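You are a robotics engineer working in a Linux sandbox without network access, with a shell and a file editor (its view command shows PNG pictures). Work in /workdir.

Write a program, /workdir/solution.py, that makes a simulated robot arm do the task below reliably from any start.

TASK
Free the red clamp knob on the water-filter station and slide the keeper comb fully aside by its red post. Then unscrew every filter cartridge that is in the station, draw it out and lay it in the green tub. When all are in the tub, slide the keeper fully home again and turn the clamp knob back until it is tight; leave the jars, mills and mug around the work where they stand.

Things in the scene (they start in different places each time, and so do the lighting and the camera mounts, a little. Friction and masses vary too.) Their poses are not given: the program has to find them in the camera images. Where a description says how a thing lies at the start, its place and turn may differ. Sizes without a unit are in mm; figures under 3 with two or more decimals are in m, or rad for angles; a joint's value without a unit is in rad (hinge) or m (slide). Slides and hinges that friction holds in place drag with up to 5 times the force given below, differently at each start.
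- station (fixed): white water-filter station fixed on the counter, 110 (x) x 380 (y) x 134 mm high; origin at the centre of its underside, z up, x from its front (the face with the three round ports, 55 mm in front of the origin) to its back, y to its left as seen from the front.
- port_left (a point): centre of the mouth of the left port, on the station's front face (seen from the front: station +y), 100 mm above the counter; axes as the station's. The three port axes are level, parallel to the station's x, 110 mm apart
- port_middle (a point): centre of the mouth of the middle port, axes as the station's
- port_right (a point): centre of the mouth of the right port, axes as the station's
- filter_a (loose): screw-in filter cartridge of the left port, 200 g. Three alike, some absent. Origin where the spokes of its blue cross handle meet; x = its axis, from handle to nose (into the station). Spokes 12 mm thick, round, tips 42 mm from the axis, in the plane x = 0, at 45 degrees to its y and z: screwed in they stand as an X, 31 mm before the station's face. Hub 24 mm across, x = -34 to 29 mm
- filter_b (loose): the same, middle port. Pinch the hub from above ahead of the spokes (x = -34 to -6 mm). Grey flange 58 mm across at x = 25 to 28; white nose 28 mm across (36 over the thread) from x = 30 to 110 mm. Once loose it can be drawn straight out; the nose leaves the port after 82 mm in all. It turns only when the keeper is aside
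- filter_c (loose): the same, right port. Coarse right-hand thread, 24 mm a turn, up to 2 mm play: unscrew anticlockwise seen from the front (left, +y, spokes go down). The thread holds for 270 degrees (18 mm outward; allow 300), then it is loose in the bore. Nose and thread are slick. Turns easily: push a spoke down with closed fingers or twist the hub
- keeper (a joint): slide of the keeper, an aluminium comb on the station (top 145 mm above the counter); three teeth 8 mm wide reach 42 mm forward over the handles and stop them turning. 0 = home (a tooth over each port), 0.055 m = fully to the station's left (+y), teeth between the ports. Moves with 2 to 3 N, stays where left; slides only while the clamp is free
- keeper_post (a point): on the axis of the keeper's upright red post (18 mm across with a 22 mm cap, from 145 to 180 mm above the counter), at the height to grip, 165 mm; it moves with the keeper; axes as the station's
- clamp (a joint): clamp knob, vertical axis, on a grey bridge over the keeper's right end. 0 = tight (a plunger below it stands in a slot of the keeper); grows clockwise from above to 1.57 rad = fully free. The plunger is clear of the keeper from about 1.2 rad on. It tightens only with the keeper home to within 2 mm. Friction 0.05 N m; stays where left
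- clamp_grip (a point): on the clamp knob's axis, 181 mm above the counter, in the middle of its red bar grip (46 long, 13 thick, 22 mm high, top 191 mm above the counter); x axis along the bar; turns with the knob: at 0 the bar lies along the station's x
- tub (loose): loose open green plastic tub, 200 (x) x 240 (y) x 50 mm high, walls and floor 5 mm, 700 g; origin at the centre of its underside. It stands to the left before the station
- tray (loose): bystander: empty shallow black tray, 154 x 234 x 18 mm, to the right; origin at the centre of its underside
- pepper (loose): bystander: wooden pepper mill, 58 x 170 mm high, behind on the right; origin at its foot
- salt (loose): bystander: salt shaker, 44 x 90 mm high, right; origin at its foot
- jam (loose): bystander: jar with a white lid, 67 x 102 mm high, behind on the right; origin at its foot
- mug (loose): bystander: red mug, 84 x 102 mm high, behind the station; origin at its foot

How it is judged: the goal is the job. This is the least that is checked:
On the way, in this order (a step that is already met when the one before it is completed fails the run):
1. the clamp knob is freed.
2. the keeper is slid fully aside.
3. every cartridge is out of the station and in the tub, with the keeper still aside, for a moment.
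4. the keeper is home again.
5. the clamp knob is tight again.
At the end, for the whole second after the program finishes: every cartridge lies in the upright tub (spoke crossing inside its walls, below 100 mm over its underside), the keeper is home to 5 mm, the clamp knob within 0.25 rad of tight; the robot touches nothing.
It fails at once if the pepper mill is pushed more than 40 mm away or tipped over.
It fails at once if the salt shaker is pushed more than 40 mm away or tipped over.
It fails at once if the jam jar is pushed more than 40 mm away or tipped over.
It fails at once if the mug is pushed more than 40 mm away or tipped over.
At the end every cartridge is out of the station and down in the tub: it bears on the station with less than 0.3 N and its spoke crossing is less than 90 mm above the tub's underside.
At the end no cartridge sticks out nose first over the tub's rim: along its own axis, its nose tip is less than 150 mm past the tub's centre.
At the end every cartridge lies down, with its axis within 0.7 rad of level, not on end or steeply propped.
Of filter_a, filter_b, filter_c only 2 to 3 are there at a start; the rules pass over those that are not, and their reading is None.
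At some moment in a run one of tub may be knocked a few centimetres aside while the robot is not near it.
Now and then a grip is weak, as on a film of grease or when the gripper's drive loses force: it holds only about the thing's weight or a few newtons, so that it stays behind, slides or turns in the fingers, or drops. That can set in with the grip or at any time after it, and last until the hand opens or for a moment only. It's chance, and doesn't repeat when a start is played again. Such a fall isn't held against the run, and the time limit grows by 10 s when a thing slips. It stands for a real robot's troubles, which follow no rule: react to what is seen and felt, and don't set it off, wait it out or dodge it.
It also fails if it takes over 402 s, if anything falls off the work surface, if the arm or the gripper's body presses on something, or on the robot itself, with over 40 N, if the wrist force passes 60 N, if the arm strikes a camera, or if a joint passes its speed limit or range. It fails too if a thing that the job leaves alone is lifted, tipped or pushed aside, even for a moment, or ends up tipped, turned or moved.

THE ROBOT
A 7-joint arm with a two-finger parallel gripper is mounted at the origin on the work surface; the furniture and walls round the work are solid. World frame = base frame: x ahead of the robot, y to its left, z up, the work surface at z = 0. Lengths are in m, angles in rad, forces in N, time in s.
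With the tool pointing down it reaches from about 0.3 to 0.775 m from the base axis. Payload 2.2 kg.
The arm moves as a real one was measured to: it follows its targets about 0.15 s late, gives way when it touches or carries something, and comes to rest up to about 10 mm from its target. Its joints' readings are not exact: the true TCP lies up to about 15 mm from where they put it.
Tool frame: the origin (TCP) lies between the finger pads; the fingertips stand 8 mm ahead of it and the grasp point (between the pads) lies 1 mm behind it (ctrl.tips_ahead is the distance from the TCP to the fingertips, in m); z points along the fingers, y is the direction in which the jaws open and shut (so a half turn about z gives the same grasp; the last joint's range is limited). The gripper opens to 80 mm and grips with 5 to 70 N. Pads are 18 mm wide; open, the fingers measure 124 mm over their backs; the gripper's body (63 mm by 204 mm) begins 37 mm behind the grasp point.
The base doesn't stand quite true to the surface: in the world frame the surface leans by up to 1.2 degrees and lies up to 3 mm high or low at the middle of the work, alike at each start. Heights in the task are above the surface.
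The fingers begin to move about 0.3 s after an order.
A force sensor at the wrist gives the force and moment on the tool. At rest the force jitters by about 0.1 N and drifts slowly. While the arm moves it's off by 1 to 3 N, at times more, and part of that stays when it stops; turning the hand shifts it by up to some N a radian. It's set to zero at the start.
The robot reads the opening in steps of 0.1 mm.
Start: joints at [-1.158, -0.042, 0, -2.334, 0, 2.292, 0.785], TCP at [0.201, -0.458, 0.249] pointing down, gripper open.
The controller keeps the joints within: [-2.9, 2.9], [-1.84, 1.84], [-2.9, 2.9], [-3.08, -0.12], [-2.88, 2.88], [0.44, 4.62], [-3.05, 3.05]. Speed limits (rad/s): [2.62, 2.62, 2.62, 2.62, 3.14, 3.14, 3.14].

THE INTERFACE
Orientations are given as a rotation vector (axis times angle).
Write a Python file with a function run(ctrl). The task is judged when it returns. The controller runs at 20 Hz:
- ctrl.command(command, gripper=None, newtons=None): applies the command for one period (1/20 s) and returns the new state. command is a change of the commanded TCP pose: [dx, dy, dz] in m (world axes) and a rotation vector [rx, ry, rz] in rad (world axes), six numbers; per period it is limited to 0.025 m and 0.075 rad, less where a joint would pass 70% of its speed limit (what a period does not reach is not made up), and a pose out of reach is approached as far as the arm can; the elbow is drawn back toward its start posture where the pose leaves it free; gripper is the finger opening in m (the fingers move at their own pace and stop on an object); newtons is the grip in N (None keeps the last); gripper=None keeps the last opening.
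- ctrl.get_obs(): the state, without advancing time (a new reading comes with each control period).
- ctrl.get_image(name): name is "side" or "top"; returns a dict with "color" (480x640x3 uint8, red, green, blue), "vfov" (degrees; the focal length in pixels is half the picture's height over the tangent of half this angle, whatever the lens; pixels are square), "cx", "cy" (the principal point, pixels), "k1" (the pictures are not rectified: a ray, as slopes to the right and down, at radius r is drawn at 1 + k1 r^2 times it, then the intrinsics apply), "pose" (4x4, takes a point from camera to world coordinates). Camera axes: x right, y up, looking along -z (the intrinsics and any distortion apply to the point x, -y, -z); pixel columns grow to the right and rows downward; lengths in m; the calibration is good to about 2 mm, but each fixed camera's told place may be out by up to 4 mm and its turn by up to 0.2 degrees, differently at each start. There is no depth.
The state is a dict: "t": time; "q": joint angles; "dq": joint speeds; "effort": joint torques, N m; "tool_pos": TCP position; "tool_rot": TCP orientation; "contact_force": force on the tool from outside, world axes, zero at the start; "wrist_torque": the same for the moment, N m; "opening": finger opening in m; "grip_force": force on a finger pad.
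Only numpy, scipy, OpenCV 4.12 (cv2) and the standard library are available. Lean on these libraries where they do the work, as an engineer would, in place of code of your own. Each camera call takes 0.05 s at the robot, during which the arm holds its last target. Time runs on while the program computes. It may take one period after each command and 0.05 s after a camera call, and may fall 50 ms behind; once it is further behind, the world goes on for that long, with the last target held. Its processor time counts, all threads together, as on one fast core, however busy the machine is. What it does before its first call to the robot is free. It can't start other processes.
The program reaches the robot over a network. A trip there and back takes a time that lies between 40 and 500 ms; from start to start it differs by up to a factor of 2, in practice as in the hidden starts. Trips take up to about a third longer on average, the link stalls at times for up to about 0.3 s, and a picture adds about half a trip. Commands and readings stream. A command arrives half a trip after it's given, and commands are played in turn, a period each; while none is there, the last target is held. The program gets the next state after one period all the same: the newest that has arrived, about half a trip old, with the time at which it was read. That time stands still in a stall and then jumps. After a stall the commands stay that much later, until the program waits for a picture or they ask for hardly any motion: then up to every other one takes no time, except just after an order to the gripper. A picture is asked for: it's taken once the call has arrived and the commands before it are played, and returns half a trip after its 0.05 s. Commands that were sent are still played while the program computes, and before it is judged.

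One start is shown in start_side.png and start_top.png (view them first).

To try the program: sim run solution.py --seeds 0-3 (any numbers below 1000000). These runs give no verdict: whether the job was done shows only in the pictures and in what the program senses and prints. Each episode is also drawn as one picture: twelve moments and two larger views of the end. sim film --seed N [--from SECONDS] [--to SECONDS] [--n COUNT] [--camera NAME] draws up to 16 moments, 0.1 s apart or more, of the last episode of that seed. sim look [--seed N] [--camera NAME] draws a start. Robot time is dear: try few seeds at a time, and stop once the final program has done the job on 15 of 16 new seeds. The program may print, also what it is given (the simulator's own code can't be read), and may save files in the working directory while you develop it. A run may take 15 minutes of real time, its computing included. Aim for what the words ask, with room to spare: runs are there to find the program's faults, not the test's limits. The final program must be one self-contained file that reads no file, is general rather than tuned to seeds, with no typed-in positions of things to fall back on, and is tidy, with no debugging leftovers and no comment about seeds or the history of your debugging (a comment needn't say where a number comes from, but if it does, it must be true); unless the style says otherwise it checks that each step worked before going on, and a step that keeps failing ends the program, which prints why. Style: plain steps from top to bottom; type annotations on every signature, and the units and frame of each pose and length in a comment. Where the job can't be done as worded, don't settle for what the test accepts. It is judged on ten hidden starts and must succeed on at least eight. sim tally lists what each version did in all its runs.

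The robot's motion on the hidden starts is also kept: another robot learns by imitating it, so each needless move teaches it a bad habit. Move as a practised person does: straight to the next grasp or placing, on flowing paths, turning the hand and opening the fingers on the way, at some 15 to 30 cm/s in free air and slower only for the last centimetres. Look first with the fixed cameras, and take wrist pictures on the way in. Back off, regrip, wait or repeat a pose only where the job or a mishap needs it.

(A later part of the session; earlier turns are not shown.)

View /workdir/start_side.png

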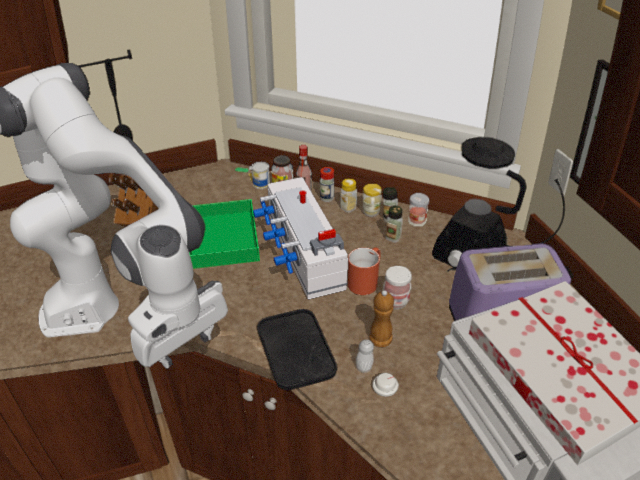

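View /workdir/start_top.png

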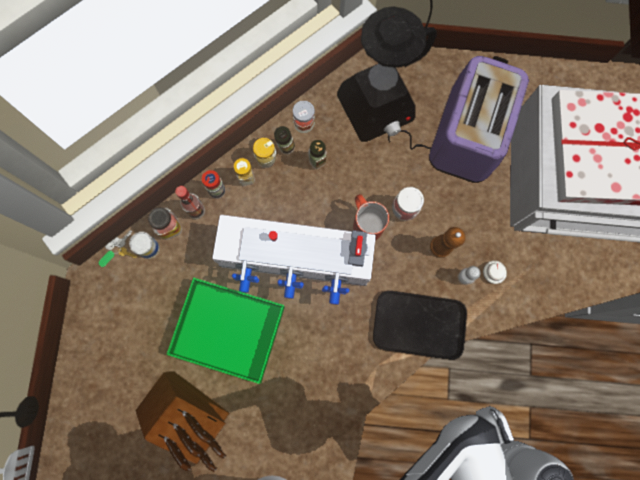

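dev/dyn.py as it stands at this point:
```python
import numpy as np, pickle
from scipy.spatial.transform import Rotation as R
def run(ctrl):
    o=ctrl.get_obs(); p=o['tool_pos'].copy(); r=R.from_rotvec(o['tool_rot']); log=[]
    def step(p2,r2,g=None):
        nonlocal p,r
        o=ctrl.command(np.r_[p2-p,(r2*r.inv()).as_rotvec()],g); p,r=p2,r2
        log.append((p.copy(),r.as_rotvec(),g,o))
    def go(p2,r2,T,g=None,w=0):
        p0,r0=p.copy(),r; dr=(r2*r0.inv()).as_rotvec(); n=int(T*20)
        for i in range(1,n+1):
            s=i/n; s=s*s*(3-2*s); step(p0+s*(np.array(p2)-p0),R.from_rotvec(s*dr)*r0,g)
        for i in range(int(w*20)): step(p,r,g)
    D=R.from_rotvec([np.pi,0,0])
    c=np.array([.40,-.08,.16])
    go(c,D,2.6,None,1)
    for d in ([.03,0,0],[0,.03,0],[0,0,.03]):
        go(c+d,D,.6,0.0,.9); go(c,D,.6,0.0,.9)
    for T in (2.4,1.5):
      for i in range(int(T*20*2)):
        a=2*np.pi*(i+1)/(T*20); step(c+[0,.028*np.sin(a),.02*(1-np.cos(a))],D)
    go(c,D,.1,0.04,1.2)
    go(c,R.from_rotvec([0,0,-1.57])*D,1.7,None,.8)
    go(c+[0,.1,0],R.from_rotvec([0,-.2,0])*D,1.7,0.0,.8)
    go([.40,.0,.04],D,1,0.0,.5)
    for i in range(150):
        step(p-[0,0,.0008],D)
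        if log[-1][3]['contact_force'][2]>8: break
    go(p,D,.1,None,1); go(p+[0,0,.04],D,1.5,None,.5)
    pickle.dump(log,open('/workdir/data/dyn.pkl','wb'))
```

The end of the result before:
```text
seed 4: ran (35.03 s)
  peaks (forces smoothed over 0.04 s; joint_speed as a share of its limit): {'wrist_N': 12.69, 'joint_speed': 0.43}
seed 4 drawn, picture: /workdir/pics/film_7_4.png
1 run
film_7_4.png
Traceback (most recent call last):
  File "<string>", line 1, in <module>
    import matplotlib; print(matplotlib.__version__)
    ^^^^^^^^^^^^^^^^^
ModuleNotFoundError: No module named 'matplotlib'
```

View /workdir/pics/film_7_4.png

```bash
cd /workdir; cat > dev/plot.py <<'E'
import numpy as np,cv2
COL=[(0,0,220),(0,160,0),(220,0,0),(0,160,200),(200,0,200),(160,160,0),(0,0,0)]
def plot(t,panels,fn,W=1800,H=200):
    ims=[]
    for name,Y in panels:
        Y=np.asarray(Y,float).reshape(len(t),-1);im=np.full((H,W,3),255,np.uint8)
        lo,hi=np.nanmin(Y),np.nanmax(Y)+1e-9
        X=(50+(t-t[0])/(t[-1]-t[0])*(W-60));f=lambda y:H-8-(y-lo)/(hi-lo)*(H-16)
        st=10**np.floor(np.log10((hi-lo)/2));st*= 5 if (hi-lo)/st>12 else (2 if (hi-lo)/st>7 else 1)
        for v in np.arange(np.ceil(lo/st)*st,hi,st):
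            cv2.line(im,(50,int(f(v))),(W,int(f(v))),(215,215,215) if abs(v)>1e-9 else (120,120,120));cv2.putText(im,f'{v:.3g}' if abs(v)>1e-9 else '0',(2,int(f(v))+4),0,.4,(0,0,0))
        ds=max(1,int((t[-1]-t[0])/40))
        for s in range(int(t[0])+1,int(t[-1])+1,ds):
            x=int(np.interp(s,t,X));cv2.line(im,(x,0),(x,H),(230,230,230));cv2.putText(im,str(s),(x,H-2),0,.35,(0,0,0))
        for k in range(Y.shape[1]): cv2.polylines(im,[(np.c_[X,f(Y[:,k])]*16).astype(np.int32)],False,COL[k%7],1,cv2.LINE_AA,4)
        cv2.putText(im,name,(60,14),0,.5,(0,0,0));cv2.line(im,(0,H-1),(W,H-1),(0,0,0));ims.append(im)
    cv2.imwrite(fn,np.vstack(ims))
E
cat > dev/an1.py <<'E'
import pickle,numpy as np
from plot import plot
from scipy.spatial.transform import Rotation as R
L=pickle.load(open('data/dyn.pkl','rb'))
C=np.array([l[0] for l in L]);g=lambda k:np.array([l[3][k] for l in L]);P=g('tool_pos');t=np.arange(len(L))*.05
print(np.round(g('t')-t,3)[::10])
for k in range(10): print(k,np.abs(P[k:][260:420]-C[260:420]).mean(0))
k=6
Cd=np.r_[[C[0]]*k,C[:-k]];Rd=np.array([l[1] for l in L]);Rd=np.r_[[Rd[0]]*k,Rd[:-k]]
er=(R.from_rotvec(g('tool_rot'))*R.from_rotvec(Rd).inv()).as_rotvec()
plot(t,[('cmd',np.clip(C-[.4,-.08,.16],-.16,.1)*1e3),('err',np.clip((P-Cd)*1e3,-15,15)),('rot',er),('F',g('contact_force')),('open',g('opening')*1e3),('dq',g('dq').clip(-.3,.3))],'dev/p.png',H=230)
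for i in range(len(L)-90,len(L),2): print(i,(C[i]*1e3).round(1),(P[i]*1e3).round(1),g('contact_force')[i].round(1))
E
python3 dev/an1.py
```

View /workdir/dev/p.png

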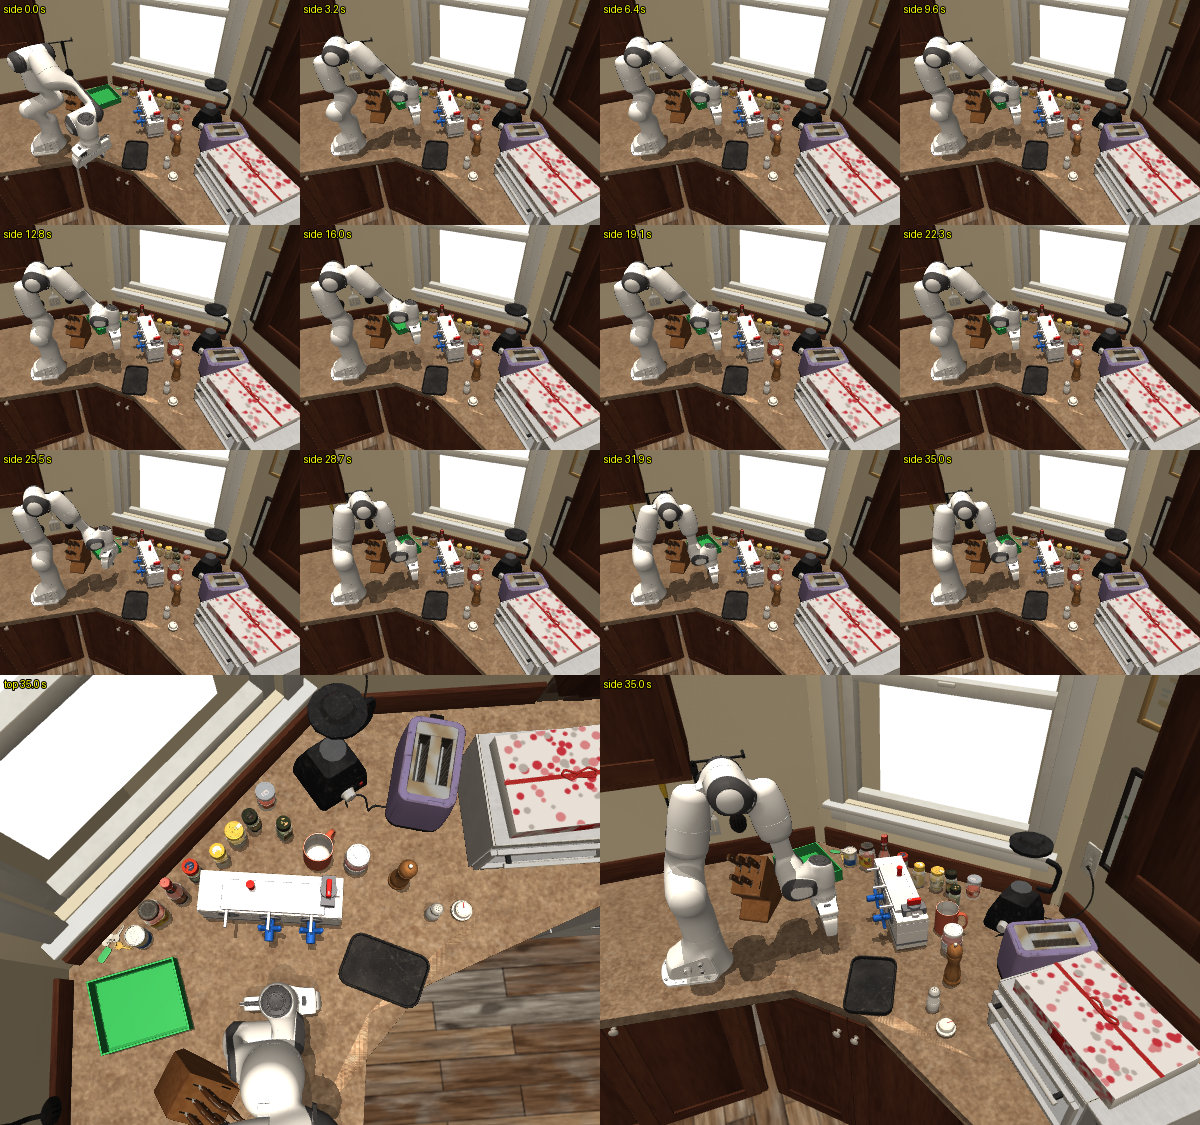

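```text
[ 0.    -0.05  -0.05  -0.05  -0.05  -0.042 -0.05  -0.042 -0.05  -0.05
 -0.058 -0.05  -0.05  -0.05  -0.05  -0.042 -0.042 -0.058 -0.05  -0.042
 -0.042 -0.05  -0.05  -0.042 -0.05  -0.05  -0.05  -0.067 -0.042 -0.05
 -0.05  -0.042 -0.058 -0.058 -0.05  -0.058 -0.05  -0.05  -0.05  -0.05
 -0.042 -0.05  -0.05  -0.05  -0.05  -0.058 -0.05  -0.05  -0.042 -0.042
 -0.05  -0.05  -0.067 -0.05  -0.042 -0.05  -0.05  -0.05  -0.042 -0.05
 -0.05  -0.042 -0.042 -0.058 -0.042 -0.05  -0.05  -0.05 ]
0 [0.00337788 0.0193786  0.01618411]
1 [0.00336898 0.01725311 0.01468404]
2 [0.0033632  0.01507918 0.01310822]
3 [0.00336031 0.01279693 0.01145879]
4 [0.00336169 0.01049106 0.00972845]
5 [0.00336659 0.00815891 0.00797478]
6 [0.00337124 0.00583606 0.00618903]
7 [0.00336988 0.00353951 0.00440008]
8 [0.00336197 0.00159826 0.00265147]
9 [0.00334714 0.00293815 0.00188235]
582 [400.    0.   24.8] [394.8   0.8  34.5] [ 0.1 -0.1  0.3]
584 [400.    0.   23.2] [394.6   0.7  32.8] [ 0.3  0.5 -0.1]
586 [400.    0.   21.6] [394.7   0.7  31.3] [-0.2 -0.5 -0.3]
588 [400.   0.  20.] [394.7   0.6  29.8] [ 0.  -0.5 -0.1]
590 [400.    0.   18.4] [394.8   0.5  28.2] [ 0.6 -0.1  0.3]
592 [400.    0.   16.8] [394.7   0.4  26.6] [ 0.4 -0.5 -0. ]
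594 [400.    0.   15.2] [394.8   0.4  25. ] [ 0.5  0.1 -0.3]
596 [400.    0.   13.6] [3.948e+02 3.000e-01 2.340e+01] [ 0.4 -0.6 -0.1]
598 [400.   0.  12.] [3.948e+02 3.000e-01 2.180e+01] [ 0.6 -0.4  0.2]
600 [400.    0.   10.4] [3.948e+02 2.000e-01 2.030e+01] [ 0.3 -0.4  0.2]
602 [400.    0.    8.8] [3.948e+02 2.000e-01 1.890e+01] [ 0.4 -0.6  0.3]
604 [400.    0.    7.2] [3.948e+02 1.000e-01 1.710e+01] [ 0.1 -0.1  0.2]
606 [400.    0.    5.6] [3.948e+02 1.000e-01 1.550e+01] [ 0.4  0.1 -0.1]
608 [400.   0.   4.] [394.8   0.   13.9] [ 0.4  0.4 -0.4]
610 [400.    0.    3.2] [394.9  -0.   13.5] [-4.8  0.2 11.4]
612 [400.    0.    3.2] [394.9  -0.   13.5] [-4.8  0.2 11.6]
614 [400.    0.    3.2] [394.9   0.   13.5] [-4.8  0.3 11.4]
616 [400.    0.    3.2] [394.9  -0.   13.5] [-4.7  0.2 11.5]
618 [400.    0.    3.2] [394.9  -0.   13.5] [-4.7  0.2 11.4]
620 [400.    0.    3.2] [394.9  -0.   13.5] [-4.8  0.2 11.4]
622 [400.    0.    3.2] [394.9   0.   13.5] [-4.5  0.1 11.4]
624 [400.    0.    3.2] [394.9  -0.   13.5] [-4.7  0.3 11.5]
626 [400.    0.    3.2] [394.9  -0.   13.5] [-4.6  0.2 11.4]
628 [400.    0.    3.2] [394.9  -0.   13.5] [-4.6  0.2 11.4]
630 [400.    0.    3.2] [394.9   0.   13.5] [-4.8  0.4 11.4]
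632 [400.    0.    3.3] [394.9  -0.   13.5] [-4.8  0.2 11.4]
634 [400.    0.    4.3] [394.9  -0.   13.5] [-4.8  0.3 11.4]
636 [400.    0.    6.2] [394.9  -0.   13.5] [-4.7  0.3 11.3]
638 [400.    0.    8.7] [394.9  -0.   13.5] [-4.7  0.3 11.4]
640 [400.    0.   11.8] [394.9  -0.   13.5] [-4.7  0.4 11.5]
642 [400.    0.   15.4] [394.9  -0.   13.5] [-4.8  0.3 11.2]
644 [400.    0.   19.2] [394.9  -0.   13.5] [-4.7  0.2 11.2]
646 [400.    0.   23.2] [394.9  -0.   13.5] [-4.6  0.2  9.6]
648 [400.    0.   27.2] [395.   -0.   13.6] [-3.1  0.1  5.3]
650 [400.   0.  31.] [395.2  -0.   13.8] [-0.4  0.2 -0.5]
652 [400.    0.   34.6] [ 3.976e+02 -1.000e-01  1.510e+01] [-0.2 -0.5 -0.3]
654 [400.    0.   37.7] [ 4.003e+02 -1.000e-01  1.800e+01] [ 0.5 -0.3 -0.1]
656 [400.    0.   40.2] [ 4.029e+02 -1.000e-01  2.130e+01] [0.9 0.2 0.7]
658 [400.    0.   42.1] [404.7  -0.   24.7] [ 0.1 -0.2  0.1]
660 [400.    0.   43.1] [405.2   0.   28.2] [-0.3 -0.9 -0.4]
662 [400.    0.   43.2] [4.051e+02 1.000e-01 3.160e+01] [ 0.4 -0.4 -0.3]
664 [400.    0.   43.2] [4.049e+02 1.000e-01 3.430e+01] [ 0.9  0.1 -0.3]
666 [400.    0.   43.2] [4.047e+02 1.000e-01 3.620e+01] [ 0.9 -0.6  0.3]
668 [400.    0.   43.2] [4.043e+02 1.000e-01 3.740e+01] [ 0.6 -0.2 -0. ]
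670 [400.    0.   43.2] [4.04e+02 1.00e-01 3.76e+01] [ 0.4 -0.3  0. ]
```

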